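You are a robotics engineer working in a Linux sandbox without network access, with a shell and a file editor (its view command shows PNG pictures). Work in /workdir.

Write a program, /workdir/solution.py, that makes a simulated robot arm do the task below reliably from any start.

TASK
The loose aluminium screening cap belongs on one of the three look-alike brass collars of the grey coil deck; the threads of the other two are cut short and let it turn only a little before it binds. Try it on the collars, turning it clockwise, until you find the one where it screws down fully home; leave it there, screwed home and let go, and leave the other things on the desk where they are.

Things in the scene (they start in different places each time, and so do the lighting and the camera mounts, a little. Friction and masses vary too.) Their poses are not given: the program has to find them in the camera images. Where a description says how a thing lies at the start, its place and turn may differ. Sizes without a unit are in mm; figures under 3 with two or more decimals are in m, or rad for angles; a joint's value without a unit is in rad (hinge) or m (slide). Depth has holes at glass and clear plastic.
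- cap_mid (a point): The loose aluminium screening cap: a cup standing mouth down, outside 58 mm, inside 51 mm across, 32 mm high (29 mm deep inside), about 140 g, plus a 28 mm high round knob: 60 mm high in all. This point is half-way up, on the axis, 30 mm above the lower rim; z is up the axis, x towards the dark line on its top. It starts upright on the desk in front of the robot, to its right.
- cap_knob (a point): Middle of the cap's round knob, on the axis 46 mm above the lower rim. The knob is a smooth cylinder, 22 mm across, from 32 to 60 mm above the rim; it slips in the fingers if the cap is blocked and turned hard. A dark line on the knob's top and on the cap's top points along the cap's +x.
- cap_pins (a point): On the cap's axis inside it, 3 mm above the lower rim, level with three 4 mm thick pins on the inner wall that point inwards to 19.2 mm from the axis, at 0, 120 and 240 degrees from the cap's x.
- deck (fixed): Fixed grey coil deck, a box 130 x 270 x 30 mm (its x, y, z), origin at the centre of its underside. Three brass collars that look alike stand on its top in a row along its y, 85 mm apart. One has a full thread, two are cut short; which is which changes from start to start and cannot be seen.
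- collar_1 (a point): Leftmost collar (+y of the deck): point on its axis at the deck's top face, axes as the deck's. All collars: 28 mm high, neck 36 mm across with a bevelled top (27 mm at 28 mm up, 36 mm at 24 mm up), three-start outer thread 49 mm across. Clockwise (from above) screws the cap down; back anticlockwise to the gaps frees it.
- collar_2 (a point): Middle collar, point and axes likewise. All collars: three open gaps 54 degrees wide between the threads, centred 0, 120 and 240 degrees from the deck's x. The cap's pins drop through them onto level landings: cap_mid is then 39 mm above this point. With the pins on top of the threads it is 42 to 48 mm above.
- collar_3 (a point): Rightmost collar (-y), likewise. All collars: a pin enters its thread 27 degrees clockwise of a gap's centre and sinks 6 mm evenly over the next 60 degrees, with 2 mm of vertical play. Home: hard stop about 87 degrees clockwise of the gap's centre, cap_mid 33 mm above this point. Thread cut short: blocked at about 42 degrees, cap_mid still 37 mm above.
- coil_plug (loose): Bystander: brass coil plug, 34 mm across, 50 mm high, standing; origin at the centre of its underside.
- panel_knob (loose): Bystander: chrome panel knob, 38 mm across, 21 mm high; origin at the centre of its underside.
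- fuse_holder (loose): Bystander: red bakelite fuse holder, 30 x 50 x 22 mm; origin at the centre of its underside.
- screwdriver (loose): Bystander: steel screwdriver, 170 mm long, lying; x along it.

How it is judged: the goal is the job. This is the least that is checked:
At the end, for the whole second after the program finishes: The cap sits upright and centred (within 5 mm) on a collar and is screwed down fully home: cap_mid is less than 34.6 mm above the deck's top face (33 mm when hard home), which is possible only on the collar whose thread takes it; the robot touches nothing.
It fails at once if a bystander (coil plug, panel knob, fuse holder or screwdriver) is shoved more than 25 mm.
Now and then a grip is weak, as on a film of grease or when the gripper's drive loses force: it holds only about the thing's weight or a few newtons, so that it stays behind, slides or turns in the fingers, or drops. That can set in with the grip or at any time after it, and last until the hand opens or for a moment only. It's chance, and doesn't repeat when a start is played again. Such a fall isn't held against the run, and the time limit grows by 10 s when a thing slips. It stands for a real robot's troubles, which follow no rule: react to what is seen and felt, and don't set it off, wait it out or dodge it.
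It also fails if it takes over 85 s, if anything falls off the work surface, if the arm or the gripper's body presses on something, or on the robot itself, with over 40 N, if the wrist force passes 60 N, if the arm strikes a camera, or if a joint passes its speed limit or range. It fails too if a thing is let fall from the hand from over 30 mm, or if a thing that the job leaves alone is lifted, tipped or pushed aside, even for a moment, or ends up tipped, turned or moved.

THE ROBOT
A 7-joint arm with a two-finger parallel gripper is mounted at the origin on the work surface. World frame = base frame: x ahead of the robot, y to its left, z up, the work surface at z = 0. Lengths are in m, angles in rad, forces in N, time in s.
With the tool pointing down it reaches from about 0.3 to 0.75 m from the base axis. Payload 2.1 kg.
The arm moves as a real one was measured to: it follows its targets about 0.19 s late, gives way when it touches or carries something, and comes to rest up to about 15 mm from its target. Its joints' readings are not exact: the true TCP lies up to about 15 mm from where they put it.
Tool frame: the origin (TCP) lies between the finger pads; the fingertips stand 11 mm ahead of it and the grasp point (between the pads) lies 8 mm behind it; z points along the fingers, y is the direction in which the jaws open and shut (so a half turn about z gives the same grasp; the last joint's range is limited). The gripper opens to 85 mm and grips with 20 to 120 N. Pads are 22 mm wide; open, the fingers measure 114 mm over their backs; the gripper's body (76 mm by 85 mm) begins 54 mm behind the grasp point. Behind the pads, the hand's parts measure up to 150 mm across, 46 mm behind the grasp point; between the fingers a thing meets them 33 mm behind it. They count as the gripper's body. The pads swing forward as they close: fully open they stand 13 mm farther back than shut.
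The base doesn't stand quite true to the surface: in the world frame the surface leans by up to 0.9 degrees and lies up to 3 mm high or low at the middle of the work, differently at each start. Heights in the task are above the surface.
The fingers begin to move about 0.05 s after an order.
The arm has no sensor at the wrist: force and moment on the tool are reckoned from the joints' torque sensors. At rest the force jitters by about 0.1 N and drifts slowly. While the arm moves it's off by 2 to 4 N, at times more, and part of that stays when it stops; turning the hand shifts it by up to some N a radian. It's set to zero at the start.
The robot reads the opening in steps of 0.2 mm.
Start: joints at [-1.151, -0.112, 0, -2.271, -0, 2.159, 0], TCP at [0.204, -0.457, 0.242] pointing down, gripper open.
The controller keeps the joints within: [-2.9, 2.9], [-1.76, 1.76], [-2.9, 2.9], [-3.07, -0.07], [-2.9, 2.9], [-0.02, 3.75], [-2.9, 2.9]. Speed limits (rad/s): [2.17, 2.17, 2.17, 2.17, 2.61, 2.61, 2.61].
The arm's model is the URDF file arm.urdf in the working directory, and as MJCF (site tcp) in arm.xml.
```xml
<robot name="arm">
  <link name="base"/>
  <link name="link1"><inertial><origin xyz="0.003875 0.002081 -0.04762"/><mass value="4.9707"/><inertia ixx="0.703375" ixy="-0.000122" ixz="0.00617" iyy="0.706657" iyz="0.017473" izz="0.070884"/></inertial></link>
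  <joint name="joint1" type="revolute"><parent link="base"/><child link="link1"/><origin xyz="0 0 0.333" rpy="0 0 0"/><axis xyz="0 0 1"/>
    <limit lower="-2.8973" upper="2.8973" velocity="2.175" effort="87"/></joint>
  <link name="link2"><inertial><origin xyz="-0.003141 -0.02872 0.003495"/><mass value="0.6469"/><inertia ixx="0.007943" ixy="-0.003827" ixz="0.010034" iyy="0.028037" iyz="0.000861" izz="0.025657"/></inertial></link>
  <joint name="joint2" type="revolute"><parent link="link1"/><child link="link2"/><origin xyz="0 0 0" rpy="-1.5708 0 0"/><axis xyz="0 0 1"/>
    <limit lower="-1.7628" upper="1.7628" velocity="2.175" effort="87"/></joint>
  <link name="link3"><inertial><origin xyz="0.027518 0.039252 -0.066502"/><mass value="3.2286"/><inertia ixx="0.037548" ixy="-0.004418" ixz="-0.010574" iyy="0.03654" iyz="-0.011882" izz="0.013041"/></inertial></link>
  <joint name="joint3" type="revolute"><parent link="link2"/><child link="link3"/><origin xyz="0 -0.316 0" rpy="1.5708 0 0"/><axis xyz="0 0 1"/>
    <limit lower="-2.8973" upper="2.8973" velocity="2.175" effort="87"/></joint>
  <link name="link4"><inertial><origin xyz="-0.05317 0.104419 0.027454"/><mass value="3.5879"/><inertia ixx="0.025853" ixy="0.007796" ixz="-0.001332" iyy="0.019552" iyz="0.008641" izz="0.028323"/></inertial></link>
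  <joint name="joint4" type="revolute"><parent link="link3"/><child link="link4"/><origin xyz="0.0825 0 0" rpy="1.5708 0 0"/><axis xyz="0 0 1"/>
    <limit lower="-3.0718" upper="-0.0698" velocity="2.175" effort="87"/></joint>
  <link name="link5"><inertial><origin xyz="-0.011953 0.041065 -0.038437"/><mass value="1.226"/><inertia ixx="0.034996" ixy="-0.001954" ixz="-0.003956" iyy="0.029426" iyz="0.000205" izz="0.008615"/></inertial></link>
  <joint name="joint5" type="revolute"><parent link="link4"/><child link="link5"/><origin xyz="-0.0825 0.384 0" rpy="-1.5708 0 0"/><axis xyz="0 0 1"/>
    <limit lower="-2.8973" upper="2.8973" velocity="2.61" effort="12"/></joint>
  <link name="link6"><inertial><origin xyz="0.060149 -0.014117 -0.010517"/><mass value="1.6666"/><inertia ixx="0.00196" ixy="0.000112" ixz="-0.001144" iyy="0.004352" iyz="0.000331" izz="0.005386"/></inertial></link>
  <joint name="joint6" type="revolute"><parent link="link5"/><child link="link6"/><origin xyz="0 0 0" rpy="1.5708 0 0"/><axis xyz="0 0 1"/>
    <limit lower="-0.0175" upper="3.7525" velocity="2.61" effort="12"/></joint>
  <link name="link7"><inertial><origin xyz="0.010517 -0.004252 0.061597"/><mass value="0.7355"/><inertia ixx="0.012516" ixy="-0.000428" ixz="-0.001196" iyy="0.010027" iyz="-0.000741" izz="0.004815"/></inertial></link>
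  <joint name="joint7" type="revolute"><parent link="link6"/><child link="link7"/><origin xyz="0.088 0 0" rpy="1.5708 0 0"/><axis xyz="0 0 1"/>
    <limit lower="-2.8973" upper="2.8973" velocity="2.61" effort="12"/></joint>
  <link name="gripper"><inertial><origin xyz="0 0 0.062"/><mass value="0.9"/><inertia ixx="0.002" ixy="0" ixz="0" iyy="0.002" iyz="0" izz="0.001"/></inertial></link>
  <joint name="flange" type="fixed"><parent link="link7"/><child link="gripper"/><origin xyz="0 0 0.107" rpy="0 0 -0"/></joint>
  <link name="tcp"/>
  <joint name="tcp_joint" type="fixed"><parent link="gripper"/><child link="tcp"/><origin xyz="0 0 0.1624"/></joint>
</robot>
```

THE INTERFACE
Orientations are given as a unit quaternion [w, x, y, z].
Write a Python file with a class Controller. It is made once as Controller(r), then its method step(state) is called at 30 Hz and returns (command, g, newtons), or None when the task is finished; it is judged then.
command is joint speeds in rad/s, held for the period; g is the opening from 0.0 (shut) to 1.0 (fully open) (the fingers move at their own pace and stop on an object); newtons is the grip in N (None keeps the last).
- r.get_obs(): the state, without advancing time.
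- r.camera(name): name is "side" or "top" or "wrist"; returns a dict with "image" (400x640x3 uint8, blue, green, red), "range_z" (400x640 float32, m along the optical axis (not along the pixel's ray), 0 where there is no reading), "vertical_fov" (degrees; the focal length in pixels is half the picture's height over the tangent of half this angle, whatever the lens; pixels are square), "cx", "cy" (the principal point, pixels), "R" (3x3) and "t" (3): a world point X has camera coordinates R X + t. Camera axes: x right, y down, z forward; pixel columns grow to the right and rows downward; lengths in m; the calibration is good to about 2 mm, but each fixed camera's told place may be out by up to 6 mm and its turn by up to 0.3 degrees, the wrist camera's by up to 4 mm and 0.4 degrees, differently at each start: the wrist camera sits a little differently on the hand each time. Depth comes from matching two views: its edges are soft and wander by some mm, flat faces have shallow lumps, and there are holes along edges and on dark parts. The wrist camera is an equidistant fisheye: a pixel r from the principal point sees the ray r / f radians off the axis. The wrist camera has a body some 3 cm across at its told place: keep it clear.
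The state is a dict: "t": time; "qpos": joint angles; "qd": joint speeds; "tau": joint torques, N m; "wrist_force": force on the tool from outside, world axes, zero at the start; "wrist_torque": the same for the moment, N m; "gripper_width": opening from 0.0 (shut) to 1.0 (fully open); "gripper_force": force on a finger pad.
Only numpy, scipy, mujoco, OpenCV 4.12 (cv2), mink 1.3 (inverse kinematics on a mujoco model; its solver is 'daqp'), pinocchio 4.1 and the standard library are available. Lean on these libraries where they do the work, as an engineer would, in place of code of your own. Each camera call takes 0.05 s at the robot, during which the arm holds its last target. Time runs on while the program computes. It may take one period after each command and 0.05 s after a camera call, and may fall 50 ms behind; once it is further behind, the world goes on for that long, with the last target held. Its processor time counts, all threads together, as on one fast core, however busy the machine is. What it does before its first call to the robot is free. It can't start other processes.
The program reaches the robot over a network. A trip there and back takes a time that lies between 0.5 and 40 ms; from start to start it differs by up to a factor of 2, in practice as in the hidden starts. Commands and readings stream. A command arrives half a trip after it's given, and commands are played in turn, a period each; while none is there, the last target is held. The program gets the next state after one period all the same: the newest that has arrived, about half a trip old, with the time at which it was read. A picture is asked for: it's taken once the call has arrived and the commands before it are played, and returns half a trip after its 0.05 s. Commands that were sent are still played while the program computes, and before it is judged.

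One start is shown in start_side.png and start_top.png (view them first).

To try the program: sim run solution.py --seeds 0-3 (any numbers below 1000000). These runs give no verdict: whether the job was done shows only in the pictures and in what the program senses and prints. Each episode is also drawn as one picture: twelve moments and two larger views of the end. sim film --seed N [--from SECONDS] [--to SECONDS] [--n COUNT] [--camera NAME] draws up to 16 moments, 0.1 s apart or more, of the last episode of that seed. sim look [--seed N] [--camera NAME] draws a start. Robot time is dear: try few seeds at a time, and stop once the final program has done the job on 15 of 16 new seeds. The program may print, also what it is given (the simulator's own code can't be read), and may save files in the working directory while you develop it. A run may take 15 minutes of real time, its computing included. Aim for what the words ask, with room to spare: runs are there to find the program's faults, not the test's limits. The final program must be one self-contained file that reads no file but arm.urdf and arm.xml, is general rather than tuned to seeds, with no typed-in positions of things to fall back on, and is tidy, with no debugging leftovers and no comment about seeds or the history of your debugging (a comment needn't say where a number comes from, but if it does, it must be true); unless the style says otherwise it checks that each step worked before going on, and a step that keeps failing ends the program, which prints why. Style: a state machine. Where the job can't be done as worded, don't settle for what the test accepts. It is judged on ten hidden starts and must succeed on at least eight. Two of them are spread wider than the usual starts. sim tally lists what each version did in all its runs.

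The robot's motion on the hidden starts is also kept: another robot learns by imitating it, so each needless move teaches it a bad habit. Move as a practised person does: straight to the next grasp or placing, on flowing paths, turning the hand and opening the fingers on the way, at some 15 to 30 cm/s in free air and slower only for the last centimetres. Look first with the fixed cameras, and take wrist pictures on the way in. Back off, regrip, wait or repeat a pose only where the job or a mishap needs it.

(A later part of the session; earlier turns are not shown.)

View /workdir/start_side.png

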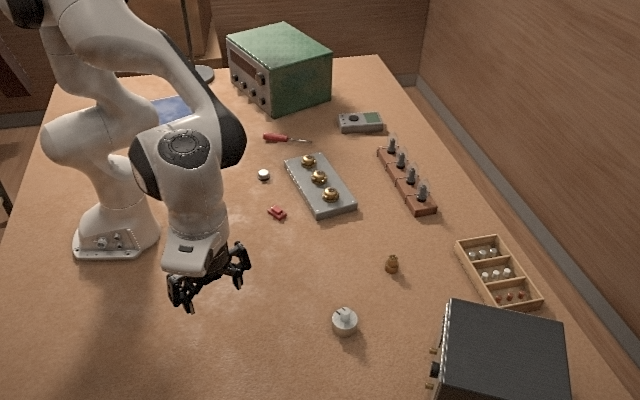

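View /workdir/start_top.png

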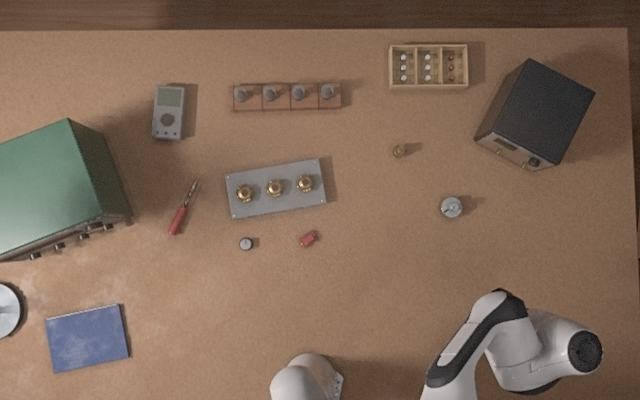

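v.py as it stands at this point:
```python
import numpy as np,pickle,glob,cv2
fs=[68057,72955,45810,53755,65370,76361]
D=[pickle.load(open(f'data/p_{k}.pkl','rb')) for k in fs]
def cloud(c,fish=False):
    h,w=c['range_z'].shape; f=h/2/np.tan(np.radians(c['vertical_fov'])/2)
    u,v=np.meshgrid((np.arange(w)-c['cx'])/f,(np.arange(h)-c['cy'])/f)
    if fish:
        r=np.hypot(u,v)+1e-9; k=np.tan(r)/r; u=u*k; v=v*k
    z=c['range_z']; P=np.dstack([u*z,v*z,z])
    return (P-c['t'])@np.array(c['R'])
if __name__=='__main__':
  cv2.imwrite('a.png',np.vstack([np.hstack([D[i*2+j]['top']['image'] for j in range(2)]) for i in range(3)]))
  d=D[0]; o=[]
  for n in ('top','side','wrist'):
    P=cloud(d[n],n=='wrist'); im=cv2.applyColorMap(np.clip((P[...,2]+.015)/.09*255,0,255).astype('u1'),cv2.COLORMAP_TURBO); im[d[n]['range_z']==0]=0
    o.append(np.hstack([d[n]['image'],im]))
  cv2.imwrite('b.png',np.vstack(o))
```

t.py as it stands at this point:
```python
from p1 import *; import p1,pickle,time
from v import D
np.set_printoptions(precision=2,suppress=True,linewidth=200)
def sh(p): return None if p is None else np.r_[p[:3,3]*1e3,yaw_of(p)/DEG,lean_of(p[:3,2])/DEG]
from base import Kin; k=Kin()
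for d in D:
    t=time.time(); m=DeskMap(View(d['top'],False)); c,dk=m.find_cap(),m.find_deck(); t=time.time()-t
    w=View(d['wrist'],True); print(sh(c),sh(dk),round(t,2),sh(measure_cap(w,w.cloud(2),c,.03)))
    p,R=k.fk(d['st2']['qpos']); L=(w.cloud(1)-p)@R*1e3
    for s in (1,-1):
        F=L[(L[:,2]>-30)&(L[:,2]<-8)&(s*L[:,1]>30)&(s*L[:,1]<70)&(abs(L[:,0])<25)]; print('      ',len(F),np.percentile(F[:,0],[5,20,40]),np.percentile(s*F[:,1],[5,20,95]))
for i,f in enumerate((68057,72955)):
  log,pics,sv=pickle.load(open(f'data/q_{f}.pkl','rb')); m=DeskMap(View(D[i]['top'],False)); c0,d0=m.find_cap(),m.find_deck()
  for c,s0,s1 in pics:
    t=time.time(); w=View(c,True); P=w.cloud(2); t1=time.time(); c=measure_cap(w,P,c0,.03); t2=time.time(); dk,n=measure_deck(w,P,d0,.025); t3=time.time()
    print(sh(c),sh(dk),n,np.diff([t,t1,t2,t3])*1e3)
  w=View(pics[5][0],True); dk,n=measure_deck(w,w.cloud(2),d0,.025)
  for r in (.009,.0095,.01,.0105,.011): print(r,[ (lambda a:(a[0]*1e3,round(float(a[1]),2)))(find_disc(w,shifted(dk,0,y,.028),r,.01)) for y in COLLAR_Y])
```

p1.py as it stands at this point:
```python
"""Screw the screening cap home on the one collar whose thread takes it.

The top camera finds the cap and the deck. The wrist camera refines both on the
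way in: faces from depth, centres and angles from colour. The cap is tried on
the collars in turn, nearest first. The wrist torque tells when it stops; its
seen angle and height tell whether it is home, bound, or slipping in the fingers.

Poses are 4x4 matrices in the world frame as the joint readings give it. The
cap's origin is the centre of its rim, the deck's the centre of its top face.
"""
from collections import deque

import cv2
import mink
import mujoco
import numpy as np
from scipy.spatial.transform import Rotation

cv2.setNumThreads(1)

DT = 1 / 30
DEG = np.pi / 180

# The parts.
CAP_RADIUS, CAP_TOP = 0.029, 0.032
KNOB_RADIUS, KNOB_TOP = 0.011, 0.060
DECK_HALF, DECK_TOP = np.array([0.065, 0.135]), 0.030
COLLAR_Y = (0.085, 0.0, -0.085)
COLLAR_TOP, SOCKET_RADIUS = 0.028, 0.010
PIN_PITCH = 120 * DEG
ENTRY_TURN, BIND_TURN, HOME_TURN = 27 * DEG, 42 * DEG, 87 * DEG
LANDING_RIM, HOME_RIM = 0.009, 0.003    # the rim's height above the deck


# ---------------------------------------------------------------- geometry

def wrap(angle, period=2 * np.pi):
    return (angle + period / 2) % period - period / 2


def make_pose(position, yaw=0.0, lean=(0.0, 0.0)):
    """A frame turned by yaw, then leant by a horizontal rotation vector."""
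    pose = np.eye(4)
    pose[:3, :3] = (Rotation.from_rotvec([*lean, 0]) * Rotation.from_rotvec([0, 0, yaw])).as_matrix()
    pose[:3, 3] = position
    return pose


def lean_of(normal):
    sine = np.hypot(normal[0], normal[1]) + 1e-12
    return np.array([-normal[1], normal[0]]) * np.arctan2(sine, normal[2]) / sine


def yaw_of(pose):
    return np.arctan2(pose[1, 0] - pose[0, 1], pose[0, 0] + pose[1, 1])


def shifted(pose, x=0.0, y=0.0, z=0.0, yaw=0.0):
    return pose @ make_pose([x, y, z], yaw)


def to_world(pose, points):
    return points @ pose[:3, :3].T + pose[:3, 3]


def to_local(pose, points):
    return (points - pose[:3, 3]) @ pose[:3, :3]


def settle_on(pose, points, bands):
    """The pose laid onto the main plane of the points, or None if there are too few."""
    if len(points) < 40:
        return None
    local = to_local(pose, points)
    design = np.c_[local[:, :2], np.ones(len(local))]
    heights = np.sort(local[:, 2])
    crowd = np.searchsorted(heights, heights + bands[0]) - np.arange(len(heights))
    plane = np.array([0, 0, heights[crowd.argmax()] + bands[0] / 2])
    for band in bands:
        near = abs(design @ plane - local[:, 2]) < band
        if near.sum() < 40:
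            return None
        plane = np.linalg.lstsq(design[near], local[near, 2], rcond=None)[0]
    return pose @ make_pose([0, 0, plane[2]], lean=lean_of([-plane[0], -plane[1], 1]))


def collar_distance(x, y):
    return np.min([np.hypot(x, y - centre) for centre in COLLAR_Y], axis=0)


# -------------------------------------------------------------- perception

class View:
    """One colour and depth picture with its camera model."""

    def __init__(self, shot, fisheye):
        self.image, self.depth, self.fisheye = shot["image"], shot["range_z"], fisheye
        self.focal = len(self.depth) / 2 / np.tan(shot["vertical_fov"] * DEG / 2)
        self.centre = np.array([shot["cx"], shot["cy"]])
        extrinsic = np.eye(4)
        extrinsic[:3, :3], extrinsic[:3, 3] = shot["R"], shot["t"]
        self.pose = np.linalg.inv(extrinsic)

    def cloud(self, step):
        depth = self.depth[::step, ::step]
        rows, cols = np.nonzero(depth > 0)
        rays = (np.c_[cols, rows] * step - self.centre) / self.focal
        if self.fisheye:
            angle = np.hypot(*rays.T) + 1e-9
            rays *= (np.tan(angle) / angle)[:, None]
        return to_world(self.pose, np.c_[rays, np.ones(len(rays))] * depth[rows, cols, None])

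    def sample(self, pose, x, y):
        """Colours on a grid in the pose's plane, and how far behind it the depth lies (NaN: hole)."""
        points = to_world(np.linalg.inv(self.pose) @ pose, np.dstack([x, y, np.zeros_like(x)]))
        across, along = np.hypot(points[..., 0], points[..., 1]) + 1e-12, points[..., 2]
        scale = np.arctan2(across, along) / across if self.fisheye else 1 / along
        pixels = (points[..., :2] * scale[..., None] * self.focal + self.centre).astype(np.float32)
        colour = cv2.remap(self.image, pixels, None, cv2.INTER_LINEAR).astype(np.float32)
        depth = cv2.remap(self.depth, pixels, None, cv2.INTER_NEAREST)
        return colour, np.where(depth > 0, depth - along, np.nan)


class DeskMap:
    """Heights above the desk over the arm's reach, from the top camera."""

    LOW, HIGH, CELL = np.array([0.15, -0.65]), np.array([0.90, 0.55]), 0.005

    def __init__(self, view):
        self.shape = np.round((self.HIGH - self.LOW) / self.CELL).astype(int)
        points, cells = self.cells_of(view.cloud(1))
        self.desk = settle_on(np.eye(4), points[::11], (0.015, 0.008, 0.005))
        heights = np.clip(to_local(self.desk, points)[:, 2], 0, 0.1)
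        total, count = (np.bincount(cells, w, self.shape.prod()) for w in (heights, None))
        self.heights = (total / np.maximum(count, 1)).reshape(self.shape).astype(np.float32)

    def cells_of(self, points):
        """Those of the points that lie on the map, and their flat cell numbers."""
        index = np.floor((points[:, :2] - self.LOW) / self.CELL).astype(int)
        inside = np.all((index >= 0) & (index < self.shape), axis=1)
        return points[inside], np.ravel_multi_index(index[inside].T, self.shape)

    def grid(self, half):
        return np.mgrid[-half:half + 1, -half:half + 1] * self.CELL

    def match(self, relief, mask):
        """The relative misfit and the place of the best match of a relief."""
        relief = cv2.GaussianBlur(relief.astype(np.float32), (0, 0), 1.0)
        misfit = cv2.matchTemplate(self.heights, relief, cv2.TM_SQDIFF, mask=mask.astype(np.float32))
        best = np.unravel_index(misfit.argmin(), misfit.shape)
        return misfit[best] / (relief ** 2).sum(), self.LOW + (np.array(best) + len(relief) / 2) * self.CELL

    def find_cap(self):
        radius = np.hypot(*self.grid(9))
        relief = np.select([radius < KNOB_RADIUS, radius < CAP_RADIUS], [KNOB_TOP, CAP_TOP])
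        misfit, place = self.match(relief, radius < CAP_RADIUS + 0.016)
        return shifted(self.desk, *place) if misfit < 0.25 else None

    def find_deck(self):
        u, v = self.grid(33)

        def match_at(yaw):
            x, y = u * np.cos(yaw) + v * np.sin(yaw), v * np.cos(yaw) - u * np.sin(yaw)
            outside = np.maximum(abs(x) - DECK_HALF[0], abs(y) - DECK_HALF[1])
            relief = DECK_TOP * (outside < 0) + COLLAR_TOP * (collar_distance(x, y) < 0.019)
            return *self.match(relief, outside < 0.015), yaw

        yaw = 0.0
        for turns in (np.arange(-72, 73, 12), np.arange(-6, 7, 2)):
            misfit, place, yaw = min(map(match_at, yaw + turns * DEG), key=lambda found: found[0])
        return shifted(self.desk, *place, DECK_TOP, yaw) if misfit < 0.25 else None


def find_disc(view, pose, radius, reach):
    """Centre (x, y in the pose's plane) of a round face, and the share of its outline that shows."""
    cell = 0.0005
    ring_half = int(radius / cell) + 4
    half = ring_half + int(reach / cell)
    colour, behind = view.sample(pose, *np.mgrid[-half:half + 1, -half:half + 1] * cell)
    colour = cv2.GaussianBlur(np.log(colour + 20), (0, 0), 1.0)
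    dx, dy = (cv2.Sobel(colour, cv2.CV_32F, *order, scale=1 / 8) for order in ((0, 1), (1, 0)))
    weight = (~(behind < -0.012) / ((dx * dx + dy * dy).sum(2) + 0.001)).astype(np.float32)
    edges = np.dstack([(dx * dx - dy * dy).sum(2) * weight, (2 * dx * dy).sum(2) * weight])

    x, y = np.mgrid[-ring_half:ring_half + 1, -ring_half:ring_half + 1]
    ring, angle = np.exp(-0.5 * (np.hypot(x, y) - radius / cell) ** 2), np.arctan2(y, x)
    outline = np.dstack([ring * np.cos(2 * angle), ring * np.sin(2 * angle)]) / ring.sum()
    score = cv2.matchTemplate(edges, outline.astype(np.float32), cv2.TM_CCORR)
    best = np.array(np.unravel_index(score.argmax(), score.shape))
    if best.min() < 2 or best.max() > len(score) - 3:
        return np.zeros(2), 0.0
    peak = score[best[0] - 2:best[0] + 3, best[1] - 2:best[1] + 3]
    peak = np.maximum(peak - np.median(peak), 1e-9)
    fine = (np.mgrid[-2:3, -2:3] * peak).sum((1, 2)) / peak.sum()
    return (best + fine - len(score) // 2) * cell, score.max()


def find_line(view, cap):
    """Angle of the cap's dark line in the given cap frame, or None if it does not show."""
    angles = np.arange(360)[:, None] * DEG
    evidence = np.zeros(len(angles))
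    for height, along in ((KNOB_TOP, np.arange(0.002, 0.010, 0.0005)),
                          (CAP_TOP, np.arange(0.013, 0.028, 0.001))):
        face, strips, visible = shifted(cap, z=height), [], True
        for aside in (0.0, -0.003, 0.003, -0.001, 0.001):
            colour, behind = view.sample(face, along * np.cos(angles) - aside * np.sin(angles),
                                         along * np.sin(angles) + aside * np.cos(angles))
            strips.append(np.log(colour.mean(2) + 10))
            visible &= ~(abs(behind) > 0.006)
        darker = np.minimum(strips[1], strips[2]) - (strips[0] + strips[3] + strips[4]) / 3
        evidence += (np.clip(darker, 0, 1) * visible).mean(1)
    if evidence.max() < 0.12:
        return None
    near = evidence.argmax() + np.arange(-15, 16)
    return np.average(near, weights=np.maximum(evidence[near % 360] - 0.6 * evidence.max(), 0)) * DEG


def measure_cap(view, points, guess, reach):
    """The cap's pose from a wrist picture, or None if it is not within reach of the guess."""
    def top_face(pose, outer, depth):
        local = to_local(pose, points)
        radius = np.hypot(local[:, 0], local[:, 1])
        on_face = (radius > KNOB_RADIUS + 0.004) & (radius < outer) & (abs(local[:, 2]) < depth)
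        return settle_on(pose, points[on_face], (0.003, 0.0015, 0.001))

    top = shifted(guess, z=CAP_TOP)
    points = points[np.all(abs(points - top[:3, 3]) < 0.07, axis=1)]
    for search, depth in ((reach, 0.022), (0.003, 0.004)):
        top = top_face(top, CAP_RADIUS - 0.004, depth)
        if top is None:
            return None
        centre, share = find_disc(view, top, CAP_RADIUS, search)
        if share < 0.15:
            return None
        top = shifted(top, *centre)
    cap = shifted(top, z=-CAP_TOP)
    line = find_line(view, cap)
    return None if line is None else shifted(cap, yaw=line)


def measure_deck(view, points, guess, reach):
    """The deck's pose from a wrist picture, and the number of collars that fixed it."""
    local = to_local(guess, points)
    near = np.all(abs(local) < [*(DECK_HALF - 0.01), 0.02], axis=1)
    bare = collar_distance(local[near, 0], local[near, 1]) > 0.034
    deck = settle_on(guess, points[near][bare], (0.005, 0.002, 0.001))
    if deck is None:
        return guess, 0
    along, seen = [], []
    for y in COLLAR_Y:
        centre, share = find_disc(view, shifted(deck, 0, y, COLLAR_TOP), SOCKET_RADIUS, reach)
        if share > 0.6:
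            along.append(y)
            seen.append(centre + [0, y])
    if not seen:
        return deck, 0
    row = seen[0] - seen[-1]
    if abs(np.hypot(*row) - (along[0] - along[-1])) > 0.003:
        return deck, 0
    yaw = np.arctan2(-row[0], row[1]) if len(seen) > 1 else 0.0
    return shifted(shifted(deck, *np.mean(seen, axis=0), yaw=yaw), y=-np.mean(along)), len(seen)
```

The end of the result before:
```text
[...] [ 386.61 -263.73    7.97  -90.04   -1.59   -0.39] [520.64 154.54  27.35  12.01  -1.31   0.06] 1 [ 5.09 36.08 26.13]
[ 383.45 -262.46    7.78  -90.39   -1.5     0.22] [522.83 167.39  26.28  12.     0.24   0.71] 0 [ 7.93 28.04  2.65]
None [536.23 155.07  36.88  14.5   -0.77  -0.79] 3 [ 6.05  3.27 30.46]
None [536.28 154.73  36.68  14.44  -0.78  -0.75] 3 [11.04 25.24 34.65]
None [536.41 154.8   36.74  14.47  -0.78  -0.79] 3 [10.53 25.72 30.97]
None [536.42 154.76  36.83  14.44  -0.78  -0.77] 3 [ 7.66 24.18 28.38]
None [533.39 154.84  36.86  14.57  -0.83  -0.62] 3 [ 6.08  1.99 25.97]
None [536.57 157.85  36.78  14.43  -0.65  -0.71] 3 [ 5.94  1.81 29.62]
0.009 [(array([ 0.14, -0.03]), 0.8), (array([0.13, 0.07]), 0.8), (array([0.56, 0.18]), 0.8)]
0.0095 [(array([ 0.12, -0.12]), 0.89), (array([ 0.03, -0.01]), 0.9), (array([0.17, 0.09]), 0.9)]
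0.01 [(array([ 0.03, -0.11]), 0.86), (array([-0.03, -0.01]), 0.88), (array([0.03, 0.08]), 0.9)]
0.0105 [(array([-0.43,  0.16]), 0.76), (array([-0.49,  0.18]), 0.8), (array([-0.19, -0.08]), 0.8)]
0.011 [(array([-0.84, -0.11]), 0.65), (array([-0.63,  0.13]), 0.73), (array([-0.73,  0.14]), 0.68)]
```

```bash
cd /workdir; cat > t2.py <<'E'
from p1 import *; import p1,pickle,time
from v import D
np.set_printoptions(precision=2,suppress=True,linewidth=200)
def sh(p): return None if p is None else np.r_[p[:3,3]*1e3,yaw_of(p)/DEG,lean_of(p[:3,2])/DEG]
fd=p1.find_disc; o=[]
def f(v,p,r,reach):
    a=fd(v,p,r,reach); print('  ',sh(p),a)
    if reach>.01:
        im=v.sample(p,*np.mgrid[-120:120,-120:120]*.0005)[0].astype('u1'); cv2.circle(im,(int(120+a[0][1]*2000),int(120+a[0][0]*2000)),58,(0,0,255)); o.append(im)
    return a
p1.find_disc=f
for d in D:
    m=DeskMap(View(d['top'],False)); c=m.find_cap()
    w=View(d['wrist'],True); print(sh(measure_cap(w,w.cloud(2),c,.03)))
log,pics,sv=pickle.load(open(f'data/q_72955.pkl','rb')); c0=DeskMap(View(D[1]['top'],False)).find_cap()
for c,s0,s1 in pics[1:5]:
    w=View(c,True); print(sh(measure_cap(w,w.cloud(2),c0,.03)))
cv2.imwrite('a.png',np.vstack([np.hstack(o[:4]),np.hstack(o[-4:])]))
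E
python t2.py
```

View /workdir/a.png

```text
None
None
None
   [ 422.13 -242.49   23.74   -0.01   -2.07    1.43] (array([-0.01, -0.  ]), np.float32(0.5479672))
   [ 412.83 -245.89   24.11    0.02   -1.54   -0.66] (array([0., 0.]), np.float32(0.5480696))
[ 413.59 -246.51   -7.88  173.03   -1.54   -0.66]
   [ 427.78 -232.45   28.72    0.01   -2.67    2.38] (array([-0.01, -0.01]), np.float32(0.5171987))
   [ 420.58 -238.99   29.46    0.01   -2.34    2.28] (array([-0., -0.]), np.float32(0.5200986))
[ 419.28 -240.34   -2.48   75.26   -2.34    2.28]
None
   [ 382.62 -247.54    8.61    0.02   -3.38    0.32] (array([ 0.  , -0.02]), np.float32(0.1691074))
None
   [ 382.61 -247.54    7.92    0.01   -1.06    0.43] (array([ 0.  , -0.02]), np.float32(0.14976293))
None
   [ 383.   -247.67   39.4     0.01   -1.42   -0.01] (array([ 0.  , -0.02]), np.float32(0.5963598))
   [ 386.46 -262.81   39.96    0.01   -1.59   -0.39] (array([-0., -0.]), np.float32(0.58628976))
[ 386.61 -263.73    7.97  -90.04   -1.59   -0.39]
   [ 383.   -247.67   39.26    0.01   -2.01    0.33] (array([ 0.  , -0.01]), np.float32(0.6164815))
   [ 383.62 -261.62   39.77    0.01   -1.5     0.22] (array([-0., -0.]), np.float32(0.62422675))
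[ 383.45 -262.46    7.78  -90.39   -1.5     0.22]
```

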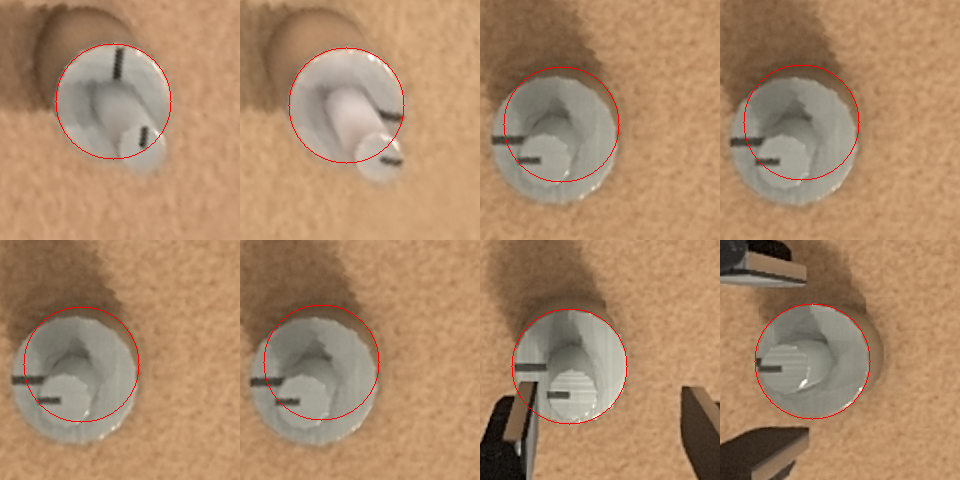

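```bash
cd /workdir; python - <<'E'
import pickle,numpy as np
for f in (68057,72955):
  log,_,_=pickle.load(open(f'data/q_{f}.pkl','rb'))
  print(np.array([[l['qd'][6],l['tau'][6],l['wrist_torque'][2]] for l in log[500::8]]).T.round(2))
s=open('p1.py').read()
s=s.replace('''def measure_deck(''','''def search_cap(view, points, deck, around, within):
    """The cap's pose, found among the things that stand out of the desk and deck near a place."""
    distance = np.hypot(*(points[:, :2] - around[:2]).T)
    low = (distance < within + 0.08) & (abs(points[:, 2] - deck[2, 3] + DECK_TOP) < 0.025)
    desk = settle_on(make_pose([*around[:2], 0]), points[low][::3], (0.006, 0.004, 0.003))
    if desk is None:
        return None
    points = points[(distance < within) & (abs(to_local(desk, points)[:, 2] - 0.06) < 0.05)]
    x, y, z = to_local(deck, points).T
    on_deck = (abs(x) < DECK_HALF[0] + 0.007) & (abs(y) < DECK_HALF[1] + 0.007) & (z < 0.006)
    on_collar = (collar_distance(x, y) < 0.028) & (z < COLLAR_TOP + 0.003)
    points = points[~on_deck & ~on_collar]

    cell = 0.005
    index = tuple(((points[:, :2] - around[:2] + within) / cell).astype(int).T)
    occupied = np.zeros((int(2 * within / cell) + 1,) * 2, np.uint8)
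    occupied[index] = 1
    count, labels, stats, _ = cv2.connectedComponentsWithStats(occupied)
    blobs = [points[labels[index] == n] for n in range(1, count)
             if 0.001 < stats[n, cv2.CC_STAT_AREA] * cell ** 2 < 0.008]
    for blob in sorted(blobs, key=lambda b: np.linalg.norm(b.mean(0)[:2] - around[:2])):
        a, b, c = blob[np.random.default_rng(0).integers(len(blob), size=(3, 100))]
        normals = np.cross(b - a, c - a)
        normals *= np.sign(normals[:, 2:]) / (np.linalg.norm(normals, axis=1, keepdims=True) + 1e-12)
        on_plane = (abs(blob @ normals.T - (a * normals).sum(1)) < 0.0015) & (normals[:, 2] > 0.65)
        best = on_plane.sum(0).argmax()
        if on_plane[:, best].any():
            top = make_pose(blob[on_plane[:, best]].mean(0), lean=lean_of(normals[best]))
            cap = measure_cap(view, blob, shifted(top, z=-CAP_TOP), 0.014)
            if cap is not None:
                return cap
    return None


def measure_deck(''')
s+='''

def measure_mount_error(points):
    """Sideways error of the wrist camera's told place, from the open fingers' points in the hand frame."""
    pad_half_width = 0.011
    near_sides, pads = [], []
    for side in (1, -1):
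        finger = points[np.all(abs(points - [0, side * 0.05, 0.019]) < [0.025, 0.02, 0.011], axis=1)]
        if len(finger) < 200:
            return np.zeros(2)
        near_sides.append(np.percentile(finger[:, 0], 20))
        pads.append(side * np.percentile(side * finger[:, 1], 20))
    return np.clip([np.mean(near_sides) + pad_half_width, np.mean(pads)], -0.005, 0.005)
'''
open('p1.py','w').write(s)
E
cat > p2.py <<'E'


# ------------------------------------------------------------------ motion

XY, Z, YAW, LEAN = slice(0, 2), slice(2, 3), slice(3, 4), slice(4, 6)
XYZ = slice(0, 3)
FLIP = np.diag([1.0, -1.0, -1.0, 1.0])


class Arm:
    """Follows a sum of overlapping smooth strokes in (x, y, z, yaw, lean x, lean y).

    The hand frame is the tool frame flipped about its x, so that z points up.
    The arm is soft and its joints stick, so the joint targets are offset by the
    spring deflection that overcomes the friction. In contact it is left to yield.
    """

    JOINT_SPRING = np.diag([40.0, 30, 50, 25, 35, 25, 10])
    FLANGE_SPRING = np.diag([750.0, 750, 750, 15, 15, 15])
    FRICTION = np.array([0.9, 1.1, 0.7, 1.1, 0.25, 0.3, 0.35])
    LAG = (0.16, 0.26)
    TOP_SPEED = 1.8

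    def __init__(self, state):
        self.model = mujoco.MjModel.from_xml_path("arm.xml")
        self.sensed, self.planned = (mink.Configuration(self.model, state["qpos"]) for _ in range(2))
        self.reach = mink.FrameTask("tcp", "site", 1.0, 0.5, lm_damping=1e-4)
        self.elbow = mink.PostureTask(self.model, [0, 0, 0.03, 0, 0, 0, 0])
        self.elbow.set_target(np.zeros(7))
        self.limits = [mink.ConfigurationLimit(self.model, min_distance_from_limits=0.08)]
        self.sense(state)
        self.reference = self.where()
        self.strokes = []
        self.target = np.array(state["qpos"])
        self.history = deque([(self.time, *self.target)], maxlen=15)
        self.bias, self.drag = np.zeros(7), np.zeros(7)
        self.yielding = False

    def sense(self, state):
        self.time = state["t"]
        self.sensed.update(state["qpos"])
        self.hand = self.sensed.get_transform_frame_to_world("tcp", "site").as_matrix() @ FLIP

    def where(self):
        return np.r_[self.hand[:3, 3], yaw_of(self.hand), lean_of(self.hand[:3, 2])]

    def goal(self):
        return self.reference + sum((sum(stroke) for stroke in self.strokes), np.zeros(6))

    def move_by(self, axes, amount, duration, delay=0.0):
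        u = np.linspace(0, 1, max(round(duration / DT), 1) + 1)
        shares = np.r_[np.zeros(round(delay / DT)), np.diff(u * u * (3 - 2 * u))]
        change = np.zeros(6)
        change[axes] = amount
        self.strokes.append(deque(np.outer(shares, change)))

    def move_to(self, axes, value, duration, delay=0.0):
        self.move_by(axes, value - self.goal()[axes], duration, delay)

    def halt(self, axes):
        """Drop the strokes and hold the given axes where the hand is now."""
        self.strokes = []
        self.move_to(axes, self.where()[axes], 0.1)

    def command(self):
        """Advance one period and return the joint speeds."""
        for stroke in self.strokes:
            self.reference += stroke.popleft()
        self.strokes = [stroke for stroke in self.strokes if stroke]
        pose = make_pose(self.reference[XYZ], self.reference[3], self.reference[LEAN])
        self.reach.set_target(mink.SE3.from_matrix(pose @ FLIP))
        speed = self.capped(mink.solve_ik(self.planned, [self.reach, self.elbow], DT, "daqp",
                                          damping=1e-6, limits=self.limits))
        self.planned.integrate_inplace(speed, DT)
        self.history.append((self.time + DT, *self.planned.q))
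        speed = self.capped((self.planned.q + self.friction_offset(speed) - self.target) / DT)
        self.target += speed * DT
        return speed

    def capped(self, speed):
        return speed / max(1.0, abs(speed).max() / self.TOP_SPEED)

    def friction_offset(self, speed):
        jacobian = self.planned.get_frame_jacobian("gripper", "body")
        spring = self.JOINT_SPRING + jacobian.T @ self.FLANGE_SPRING @ jacobian
        if self.yielding:
            self.drag *= 0.9
        else:
            times, *tracks = np.array(self.history).T
            due = np.array([np.interp(self.time - np.array(self.LAG), times, track) for track in tracks])
            error = np.clip(self.sensed.q, due.min(1), due.max(1)) - self.sensed.q
            self.drag = np.clip(self.drag + DT * (speed / 0.004 + 3 * np.tanh(error / 0.003)), -1, 1)
            pull = np.clip(spring @ error, -self.FRICTION, self.FRICTION)
            self.bias = np.clip(self.bias + 2.0 * DT * pull, -4 * self.FRICTION, 4 * self.FRICTION)
        return np.linalg.solve(spring, self.bias + self.FRICTION * self.drag)


# ----------------------------------------------------------------- the job

GRASP_HEIGHT = 0.049        # TCP above the cap's rim
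CLEAR_RIM = 0.041           # rim above the deck while it is carried
PRESS = 0.009               # how far below its seat the cap is aimed, to keep it seated
OPEN, GRIP = 0.55, 80.0
STOP_TORQUE = 0.3
FORCE_GUARD = 25.0
TIME_LIMIT = 82.0
MAX_MISHAPS = 4


class Failure(Exception):
    """The job cannot go on."""


class Controller:
    """State machine. A state is a generator: it yields once a period and returns the next state."""

    def __init__(self, r):
        self.robot = r
        self.state = r.get_obs()
        self.arm = Arm(self.state)
        self.opening = 1.0
        self.cap = self.deck = None
        self.held = None            # the cap's pose in the hand frame
        self.untried = []           # y of the collars not yet ruled out, the current one first
        self.mount = self.mount_fix = None
        self.mishaps = {}
        self.running = self.survey()

    def step(self, state):
        self.state = state
        self.arm.sense(state)
        while self.running is not None:
            try:
                if state["t"] > TIME_LIMIT:
                    raise Failure("out of time")
                next(self.running)
                return self.arm.command(), self.opening, GRIP
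            except StopIteration as done:
                self.running = done.value
            except Failure as reason:
                print(f"Stopped in state '{self.running.__name__}': {reason}.")
                self.running = None
        return None

    # ---- states

    def survey(self):
        """Find the cap and the deck from above, and true up the wrist camera on the fingers."""
        desk_map = DeskMap(View(self.robot.camera("top"), fisheye=False))
        self.cap, self.deck = desk_map.find_cap(), desk_map.find_deck()
        if self.cap is None or self.deck is None:
            self.mishap("the top camera does not show both the cap and the deck")
            yield
            return self.survey()
        self.untried = sorted(COLLAR_Y, key=lambda y: abs(y - self.cap_on_deck()[1]))
        view = View(self.robot.camera("wrist"), fisheye=True)
        error = measure_mount_error(to_local(self.arm.hand, view.cloud(1)))
        told = np.linalg.inv(self.arm.hand) @ view.pose
        self.mount = make_pose([*-error, 0]) @ told
        self.mount_fix = np.linalg.inv(told) @ self.mount
        return self.approach()

    def approach(self):
        """Swing in over the cap, and sight it with the wrist camera on the way."""
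        above = shifted(self.cap, z=GRASP_HEIGHT + 0.06)[:3, 3]
        duration = self.travel_time(above)
        self.opening = OPEN
        self.arm.move_to(XY, above[:2], duration)
        self.arm.move_to(Z, above[2], duration + 0.3)
        self.arm.move_to(YAW, yaw_of(self.deck) - 45 * DEG, duration)
        yield from self.wait(duration - 0.45)
        while True:
            view, points = self.look()
            cap = search_cap(view, points, self.deck, self.cap[:3, 3], 0.06)
            if cap is not None:
                self.cap = cap
                return self.descend()
            self.mishap("the wrist camera does not show the cap")
            yield from self.wait(0.3)

    def descend(self):
        """Come down around the knob, turned so that the pins will later meet the gaps."""
        middle = yaw_of(self.deck) - 30 * DEG
        yaw = middle + wrap(yaw_of(self.cap) + 10 * DEG - middle, PIN_PITCH)
        duration = max(0.7, abs(yaw - self.arm.reference[3]) / 1.1,
                       self.travel_time(shifted(self.cap, z=GRASP_HEIGHT + 0.04)[:3, 3]))
        self.arm.move_to(YAW, yaw, duration)
        self.aim_at_knob(0.04, duration)
        yield from self.wait(duration - 0.1)
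        if not self.see_cap(self.cap):
            self.mishap("lost sight of the cap")
            return self.search()
        self.aim_at_knob(0.04, 0.35)
        self.aim_at_knob(0.0, 0.7)
        if not (yield from self.finish_move()):
            self.mishap("the fingers met something beside the knob")
            return self.search()
        return self.grasp()

    def grasp(self):
        """Close on the knob, then go on from wherever the cap is."""
        self.opening = 0.0
        yield from self.wait(0.2)
        self.arm.yielding = True
        yield from self.wait(1.2, until=lambda: self.state["gripper_force"] > GRIP / 2)
        yield from self.wait(0.1)
        if not (self.gripping() and self.see_cap(self.cap)):
            self.mishap("the fingers missed the knob")
            return self.search()
        collar = self.collar_under_cap()
        if collar is None:
            return self.carry()
        return self.screw() if collar == self.untried[0] else self.unscrew()

    def carry(self):
        """Lift the cap and take it over the next collar, its pins over the gaps."""
        arm = self.arm
        arm.yielding = False
        rise = max(CLEAR_RIM + 0.004 - self.cap_on_deck()[2], 0.01)
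        lifting = 0.4 + 4 * rise
        arm.move_to(XY, arm.where()[XY], 0.2)
        arm.move_to(Z, arm.where()[2] + rise, lifting)
        if not (yield from self.guarded(lifting - 0.1)):
            self.mishap("the cap does not lift")
            return self.regrip()
        duration = self.travel_time(self.hand_for(CLEAR_RIM)[:3, 3])
        self.aim_at_collar(CLEAR_RIM + 0.004, duration)
        for share, reach in ((0.45, 0.025), (0.4, 0.015)):
            yield from self.wait(duration * share, until=lambda: not self.gripping())
            if not (self.gripping() and self.see_cap(arm.hand @ self.held, deck_reach=reach)):
                self.mishap("the cap left the fingers")
                return self.search()
            self.aim_at_collar(CLEAR_RIM, 0.4)
        return self.seat()

    def seat(self):
        """Lower the cap until its pins rest on the landings."""
        arm = self.arm
        yield from self.wait(0.25)
        yield from self.wait(0.8, until=lambda: np.linalg.norm((arm.goal() - arm.where())[XY]) < 0.003)
        self.aim_at_collar(LANDING_RIM - PRESS, 0.9)
        yield from self.wait(0.65)
        arm.yielding = True
        yield from self.finish_move(until=self.seated)
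        if not self.seated():
            yield from self.jiggle()
        if not (self.gripping() and self.see_cap(arm.hand @ self.held, deck_reach=0.008)):
            self.mishap("the cap left the fingers")
            return self.search()
        if not self.seated() or self.collar_under_cap() != self.untried[0]:
            self.mishap("the cap does not drop onto the collar")
            return self.carry()
        return self.screw() if self.well_held() else self.regrip()

    def screw(self):
        """Turn clockwise until the cap stops, then see how far it got."""
        arm = self.arm
        start_turn, start_yaw, rest_torque = self.cap_turn(), arm.where()[3], self.state["tau"][6]
        arm.move_to(Z, arm.where()[2] - PRESS, 0.3)
        speed, stopped = 0.0, False
        while not stopped:
            turn = start_turn + start_yaw - arm.reference[3]
            if turn > HOME_TURN + 16 * DEG:
                break
            near_stop = -8 * DEG < turn - BIND_TURN < 8 * DEG or turn > HOME_TURN - 8 * DEG
            speed += 0.4 * ((20 if near_stop else 60) * DEG - speed)
            arm.move_by(YAW, -speed * DT, DT)
            if ENTRY_TURN < turn < HOME_TURN:
                arm.move_by(Z, -speed * DT * (LANDING_RIM - HOME_RIM) / (HOME_TURN - ENTRY_TURN), DT)
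            yield
            stopped = self.state["tau"][6] - rest_torque > STOP_TORQUE
        arm.halt(YAW)
        yield from self.wait(0.2)
        if not self.see_cap(arm.hand @ self.held, deck_reach=0.008):
            self.mishap("lost sight of the cap")
            return self.search()
        if self.is_home():
            return self.release()
        if stopped and abs(self.cap_turn() - BIND_TURN) < 9 * DEG:
            self.untried.pop(0)
            if not self.untried:
                raise Failure("the cap binds on all three collars")
            return self.unscrew()
        self.mishap("the cap stopped turning short of home")
        return self.regrip()

    def unscrew(self):
        """Turn back until the pins stand in the gaps."""
        arm, turn = self.arm, self.cap_turn()
        duration = 0.3 + abs(turn) / (80 * DEG)
        arm.move_to(YAW, arm.where()[3] + turn, duration)
        arm.move_to(Z, arm.where()[2], duration)
        yield from self.wait(duration + 0.1)
        if not self.see_cap(arm.hand @ self.held, deck_reach=0.008):
            self.mishap("lost sight of the cap")
            return self.search()
        if abs(self.cap_turn()) > 15 * DEG:
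            self.mishap("the cap did not turn back to the gaps")
            return self.regrip()
        return self.carry()

    def release(self):
        """Let go, rise clear, and check that the cap stayed home."""
        yield from self.let_go()
        self.arm.move_by(Z, 0.06, 0.7)
        yield from self.finish_move()
        if not (self.see_cap(self.cap, deck_reach=0.008) and self.is_home()):
            self.mishap("the cap is not home after letting go")
            return self.search()
        print(f"The cap is screwed home on collar {COLLAR_Y.index(self.untried[0]) + 1}: turned "
              f"{self.cap_turn() / DEG:.0f} degrees, rim {self.cap_on_deck()[2] * 1000:.1f} mm above the deck.")
        return None

    def regrip(self):
        """Take a fresh hold of the cap while the collar supports it."""
        yield from self.let_go()
        yaw = yaw_of(self.deck) + 10 * DEG - self.cap_turn()
        duration = 0.4 + abs(yaw - self.arm.where()[3]) / 1.2
        self.arm.move_to(YAW, yaw, duration)
        self.aim_at_knob(0.0, duration)
        yield from self.finish_move()
        return self.grasp()

    def search(self):
        """Rise with open fingers and look for the cap around where it was last seen."""
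        yield from self.let_go()
        self.arm.move_to(Z, self.deck[2, 3] + 0.14, 0.8)
        self.arm.move_to(LEAN, lean_of(self.deck[:3, 2]), 0.8)
        while True:
            yield from self.finish_move()
            view, points = self.look()
            self.deck, _ = measure_deck(view, points, self.deck, 0.025)
            cap = search_cap(view, points, self.deck, self.arm.hand[:3, 3], 0.3)
            if cap is not None:
                self.cap = cap
                return self.descend()
            self.mishap("the cap is not standing anywhere in view")
            outward = self.arm.hand[:2, 0]
            self.arm.move_to(XY, self.cap[:2, 3] + 0.06 * outward, 0.8)

    # ---- moves within a state

    def wait(self, duration, until=lambda: False):
        for _ in range(round(duration / DT)):
            if until():
                return
            yield

    def guarded(self, duration, until=lambda: False):
        """Let the strokes run; stop them and return False if the hand meets something hard."""
        before = np.array(self.state["wrist_force"])
        for _ in self.wait(duration, until):
            if np.linalg.norm(self.state["wrist_force"] - before) > FORCE_GUARD:
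                self.arm.halt(XYZ)
                return False
            yield
        return True

    def finish_move(self, until=lambda: False):
        remaining = max(map(len, self.arm.strokes), default=0) * DT
        return (yield from self.guarded(remaining + Arm.LAG[0], until))

    def let_go(self):
        self.arm.halt(XYZ)
        self.opening = OPEN
        yield from self.wait(0.2)
        yield from self.wait(1.0, until=lambda: self.state["gripper_width"] > OPEN - 0.15)
        self.arm.yielding = False

    def jiggle(self):
        """Nudge a cap that rests on the thread's top around a small circle until it drops."""
        centre = self.arm.goal()[XY]
        for angle in np.arange(0, 720, 60) * DEG:
            self.arm.move_to(XY, centre + 0.008 * np.array([np.cos(angle), np.sin(angle)]), 0.25)
            yield from self.wait(0.17, until=self.seated)
            if self.seated():
                break
        self.arm.move_to(XY, self.arm.where()[XY], 0.25)
        yield from self.wait(0.25)

    def aim_at_knob(self, standoff, duration):
        self.arm.move_to(XYZ, shifted(self.cap, z=GRASP_HEIGHT + standoff)[:3, 3], duration)
        self.arm.move_to(LEAN, lean_of(self.cap[:3, 2]), duration)

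    def aim_at_collar(self, rim, duration):
        hand = self.hand_for(rim)
        self.arm.move_to(XYZ, hand[:3, 3], duration)
        self.arm.move_to(YAW, yaw_of(hand), duration)
        self.arm.move_to(LEAN, lean_of(hand[:3, 2]), duration)

    def hand_for(self, rim):
        """The hand pose that holds the cap over the current collar, its pins over the gaps."""
        middle = 35 * DEG + yaw_of(self.held)
        cap = shifted(self.deck, 0, self.untried[0], rim, middle - wrap(middle, PIN_PITCH))
        return cap @ np.linalg.inv(self.held)

    def travel_time(self, position):
        return 0.45 + np.linalg.norm(position - self.arm.reference[XYZ]) / 0.25

    # ---- what is seen and felt

    def look(self):
        view = View(self.robot.camera("wrist"), fisheye=True)
        view.pose = view.pose @ self.mount_fix
        return view, view.cloud(2)

    def see_cap(self, guess, deck_reach=None):
        """Update the cap, and the deck if asked, from a wrist picture; False if the cap is not there."""
        view, points = self.look()
        if deck_reach:
            self.deck, _ = measure_deck(view, points[::3], self.deck, deck_reach)
        cap = measure_cap(view, points, guess, 0.010)
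        if cap is not None:
            self.cap, self.held = cap, self.mount @ np.linalg.inv(view.pose) @ cap
        return cap is not None

    def gripping(self):
        return abs(self.state["gripper_width"] * 0.085 - 2 * KNOB_RADIUS) < 0.005

    def well_held(self):
        return abs(self.held[2, 3] + GRASP_HEIGHT) < 0.008 and abs(self.held[0, 3]) < 0.006

    def seated(self):
        return to_local(self.deck, (self.arm.hand @ self.held)[:3, 3])[2] < LANDING_RIM + 0.0025

    def cap_on_deck(self):
        return to_local(self.deck, self.cap[:3, 3])

    def cap_turn(self):
        """How far clockwise of the gaps' centres the pins were last seen."""
        middle = (55 if self.cap_on_deck()[2] < (LANDING_RIM + HOME_RIM) / 2 else 25) * DEG
        return middle + wrap(yaw_of(self.deck) - yaw_of(self.cap) - middle, PIN_PITCH)

    def collar_under_cap(self):
        x, y, rim = self.cap_on_deck()
        nearest = min(COLLAR_Y, key=lambda centre: abs(y - centre))
        return nearest if np.hypot(x, y - nearest) < 0.008 and rim < LANDING_RIM + 0.003 else None

    def is_home(self):
        return (self.collar_under_cap() is not None and self.cap_turn() > HOME_TURN - 7 * DEG
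                and self.cap_on_deck()[2] < HOME_RIM + 0.0015)

    def mishap(self, what):
        self.mishaps[what] = self.mishaps.get(what, 0) + 1
        if self.mishaps[what] >= MAX_MISHAPS:
            raise Failure(f"{what} ({MAX_MISHAPS} times)")
        print(f"{self.state['t']:.1f} s: {what}.")
E
cat > dbg.py <<'E'

import pickle
np.set_printoptions(precision=1,suppress=True,linewidth=200)
def sh(p): return None if p is None else np.r_[p[:3,3]*1e3,yaw_of(p)/DEG,lean_of(p[:3,2])/DEG]
_C=Controller; _md=measure_deck; _fd=find_disc; NOTE=[]
def find_disc(*a):
    r=_fd(*a); NOTE.append('%.2f'%r[1]); return r
class Controller(_C):
    def __init__(s,r):
        s.log=[]; s.pics=[]; s.name=None; super().__init__(r)
    def look(s):
        v,p=super().look(); s.pics.append(dict(t=s.state['t'],v=v.__dict__,cap=s.cap,deck=s.deck,held=s.held,hand=s.arm.hand)); return v,p
    def see_cap(s,*a,**k):
        NOTE.clear(); ok=super().see_cap(*a,**k)
        if VERB: print('   %.2f see'%s.state['t'],ok,'held',sh(s.held),'rel',s.cap_on_deck()*1e3,'turn %.1f'%(s.cap_turn()/DEG),'deck',sh(s.deck),*NOTE)
        return ok
    def step(s,st):
        o=super().step(st); n=s.running.__name__ if s.running else None
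        if n!=s.name:
            if VERB: print('%.2f'%st['t'],n)
            s.name=n
        s.log.append(dict(st,n=n,ref=s.arm.reference.copy(),at=s.arm.where(),bias=s.arm.bias.copy(),drag=s.arm.drag.copy()))
        if o is None:
            k=int(abs(s.mount[0,3])*1e9)%100000; print('log',k); pickle.dump((s.log,s.pics),open(f'data/r_{k}.pkl','wb'))
        return o
E
cat p1.py p2.py > solution.py; (cat solution.py; echo VERB=1; cat dbg.py) > dev.py; sim run dev.py --seeds 0
```

```text
[[-0.    0.    0.   -0.    0.95  1.68  1.79  1.05  0.2   0.02  0.    0.
  -0.08 -0.53 -0.97 -1.36 -1.64 -1.77 -1.7  -1.47 -1.11 -0.68 -0.29 -0.05
  -0.   -0.  ]
 [-0.25 -0.2  -0.15  0.56  0.75  0.64  0.52  0.35  0.39  0.51  0.5   0.46
  -0.38 -0.52 -0.54 -0.46 -0.45 -0.3  -0.15 -0.08 -0.06  0.11  0.03 -0.04
   0.04  0.02]
 [ 0.1   0.15  0.21  0.18  0.15  0.11  0.03  0.07  0.06  0.11  0.1   0.1
   0.1  -0.02 -0.02  0.05  0.05  0.2   0.31  0.34  0.34  0.48  0.4   0.36
   0.44  0.43]]
[[ 0.    0.    0.    0.02  0.96  1.68  1.79  1.05  0.2   0.02  0.   -0.
  -0.07 -0.53 -0.97 -1.36 -1.64 -1.77 -1.71 -1.47 -1.11 -0.68 -0.29 -0.05
  -0.   -0.  ]
 [ 0.21  0.18  0.27  0.94  1.01  0.94  0.63  0.42  0.38  0.31  0.35  0.29
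  -0.49 -0.46 -0.48 -0.31 -0.17 -0.15  0.04 -0.04 -0.03 -0.04 -0.26 -0.2
  -0.25 -0.26]
 [ 0.4   0.37  0.46  0.45  0.42  0.42  0.15  0.15  0.06 -0.09 -0.05 -0.06
  -0.01  0.02  0.03  0.21  0.34  0.33  0.5   0.38  0.36  0.32  0.11  0.18
   0.15  0.14]]
seed 0: ran (17.84 s, 0.1 s of it while the program computed)
  peaks (forces smoothed over 0.04 s; joint_speed as a share of its limit): {'wrist_N': 7.94, 'joint_speed': 0.46}
  printed:
    0.00 approach
    1.30 descend
       2.02 see True held [   7.8   -4.8 -100.6 -118.2   -1.1   -0.8] rel [ -83.4 -270.1  -24. ] turn 22.5 deck [ 567.6 -107.7   32.   -16.     0.4    0.1] 0.77 0.78
    2.94 grasp
       3.31 see True held [   1.7   -0.1  -46.5 -130.3   -0.4   -1.3] rel [ -82.  -269.5  -23.8] turn 23.1 deck [ 567.6 -107.7   32.   -16.     0.4    0.1] 0.45 0.46
    3.31 carry
       4.49 see True held [   1.5    0.1  -46.7 -130.2   -0.2   -0.8] rel [ -79.9 -220.9   36.6] turn 21.5 deck [ 564.8 -112.9   32.8  -12.2   -1.2   -0.3] 0.74 0.83 0.93 0.45 0.45
       5.04 see True held [   1.5   -0.1  -46.8 -130.7   -0.6   -0.5] rel [ -27.9 -119.4   36.8] turn 6.2 deck [ 568.8 -114.7   35.7  -12.3   -1.2   -0.5] 0.86 0.92 0.15 0.40 0.40
    5.04 seat
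       6.47 see True held [   1.7    0.2  -46.8 -130.8   -0.3   -0.8] rel [ -0.9 -85.6  10.1] turn 0.1 deck [ 569.9 -114.7   36.5  -12.1   -1.1   -0.7] 0.89 0.93 0.00 0.34 0.34
    6.47 screw
       6.82 see True held [   2.3    0.   -46.4 -131.    -0.4   -1.7] rel [  0.7 -85.8   9.5] turn 1.0 deck [ 569.8 -114.6   36.4  -12.1   -1.1   -0.7] 0.86 0.92 0.00 0.34 0.34
    6.8 s: the cap stopped turning short of home.
    6.82 regrip
    7.63 grasp
       8.00 see True held [  -1.     0.3  -50.5 -130.1   -0.1    0.7] rel [ -0.2 -85.9   9.3] turn 0.7 deck [ 569.8 -114.6   36.4  -12.1   -1.1   -0.7] 0.38 0.38
    8.00 screw
       8.42 see True held [  -0.4    0.   -50.2 -129.9   -0.3    0.1] rel [  0.1 -85.8   9.2] turn 3.5 deck [ 569.9 -114.6   36.5  -12.1   -1.1   -0.7] 0.87 0.93 0.01 0.38 0.38
    8.4 s: the cap stopped turning short of home.
    8.42 regrip
    9.28 grasp
       9.64 see True held [   0.2    0.   -50.1 -129.9   -0.1   -0.3] rel [  0.9 -85.5   9.3] turn 3.0 deck [ 569.9 -114.6   36.5  -12.1   -1.1   -0.7] 0.38 0.38
    9.64 screw
       11.06 see True held [  -0.3   -0.2  -50.2 -128.    -0.5    0.1] rel [  0.4 -85.5   7.9] turn 41.9 deck [ 569.7 -114.3   36.4  -12.2   -1.1   -0.5] 0.92 0.94 0.00 0.36 0.37
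    11.06 unscrew
       12.04 see True held [  -0.4   -0.1  -50.3 -129.5   -0.5    0.6] rel [  0.8 -85.7   9.1] turn 5.3 deck [ 569.9 -114.5   36.4  -12.2   -1.1   -0.6] 0.91 0.93 0.02 0.38 0.38
    12.04 carry
       12.89 see True held [  -0.1   -0.1  -50.4 -129.5   -0.7    0.4] rel [  3.6 -74.   42.5] turn 0.7 deck [ 570.5 -115.9   36.7  -12.3   -1.2   -0.7] 0.91 0.93 0.27 0.34 0.35
       13.28 see True held [  -0.3   -0.2  -50.4 -130.    -0.8    0.8] rel [ -2.2 -23.4  38.8] turn 0.3 deck [ 572.5 -115.8   38.2  -12.3   -1.1   -0.8] 0.92 0.19 0.94 0.29 0.29
    13.28 seat
       14.57 see True held [  -0.     0.   -50.3 -129.7   -0.3    0.1] rel [-0.2 -0.5 11.2] turn -0.4 deck [ 573.3 -114.9   38.6  -12.1   -1.    -0.9] 0.93 0.00 0.93 0.36 0.37
    14.57 screw
       14.92 see True held [  -0.2   -0.1  -50.3 -129.7   -0.4    0.3] rel [ 0.6 -0.5  9.1] turn 0.4 deck [ 573.2 -114.8   38.5  -12.1   -1.    -0.8] 0.93 0.00 0.92 0.38 0.38
    14.9 s: the cap stopped turning short of home.
    14.92 regrip
    15.73 grasp
       16.10 see True held [  -2.2   -0.2  -52.1 -129.8   -0.5    1.1] rel [ 0.3 -0.5  9.1] turn 0.3 deck [ 573.2 -114.8   38.5  -12.1   -1.    -0.8] 0.40 0.40
    16.10 screw
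       16.48 see True held [  -1.8   -0.1  -51.9 -129.8   -0.4    0.5] rel [ 0.5 -0.3  9.2] turn 1.8 deck [ 573.3 -114.9   38.6  -12.2   -1.    -0.9] 0.93 0.01 0.93 0.40 0.40
    Stopped in state 'screw': the cap stopped turning short of home (4 times).
    16.48 None
    log 58598
seed 0 drawn, picture: /workdir/pics/film_9_0.png
1 run
```

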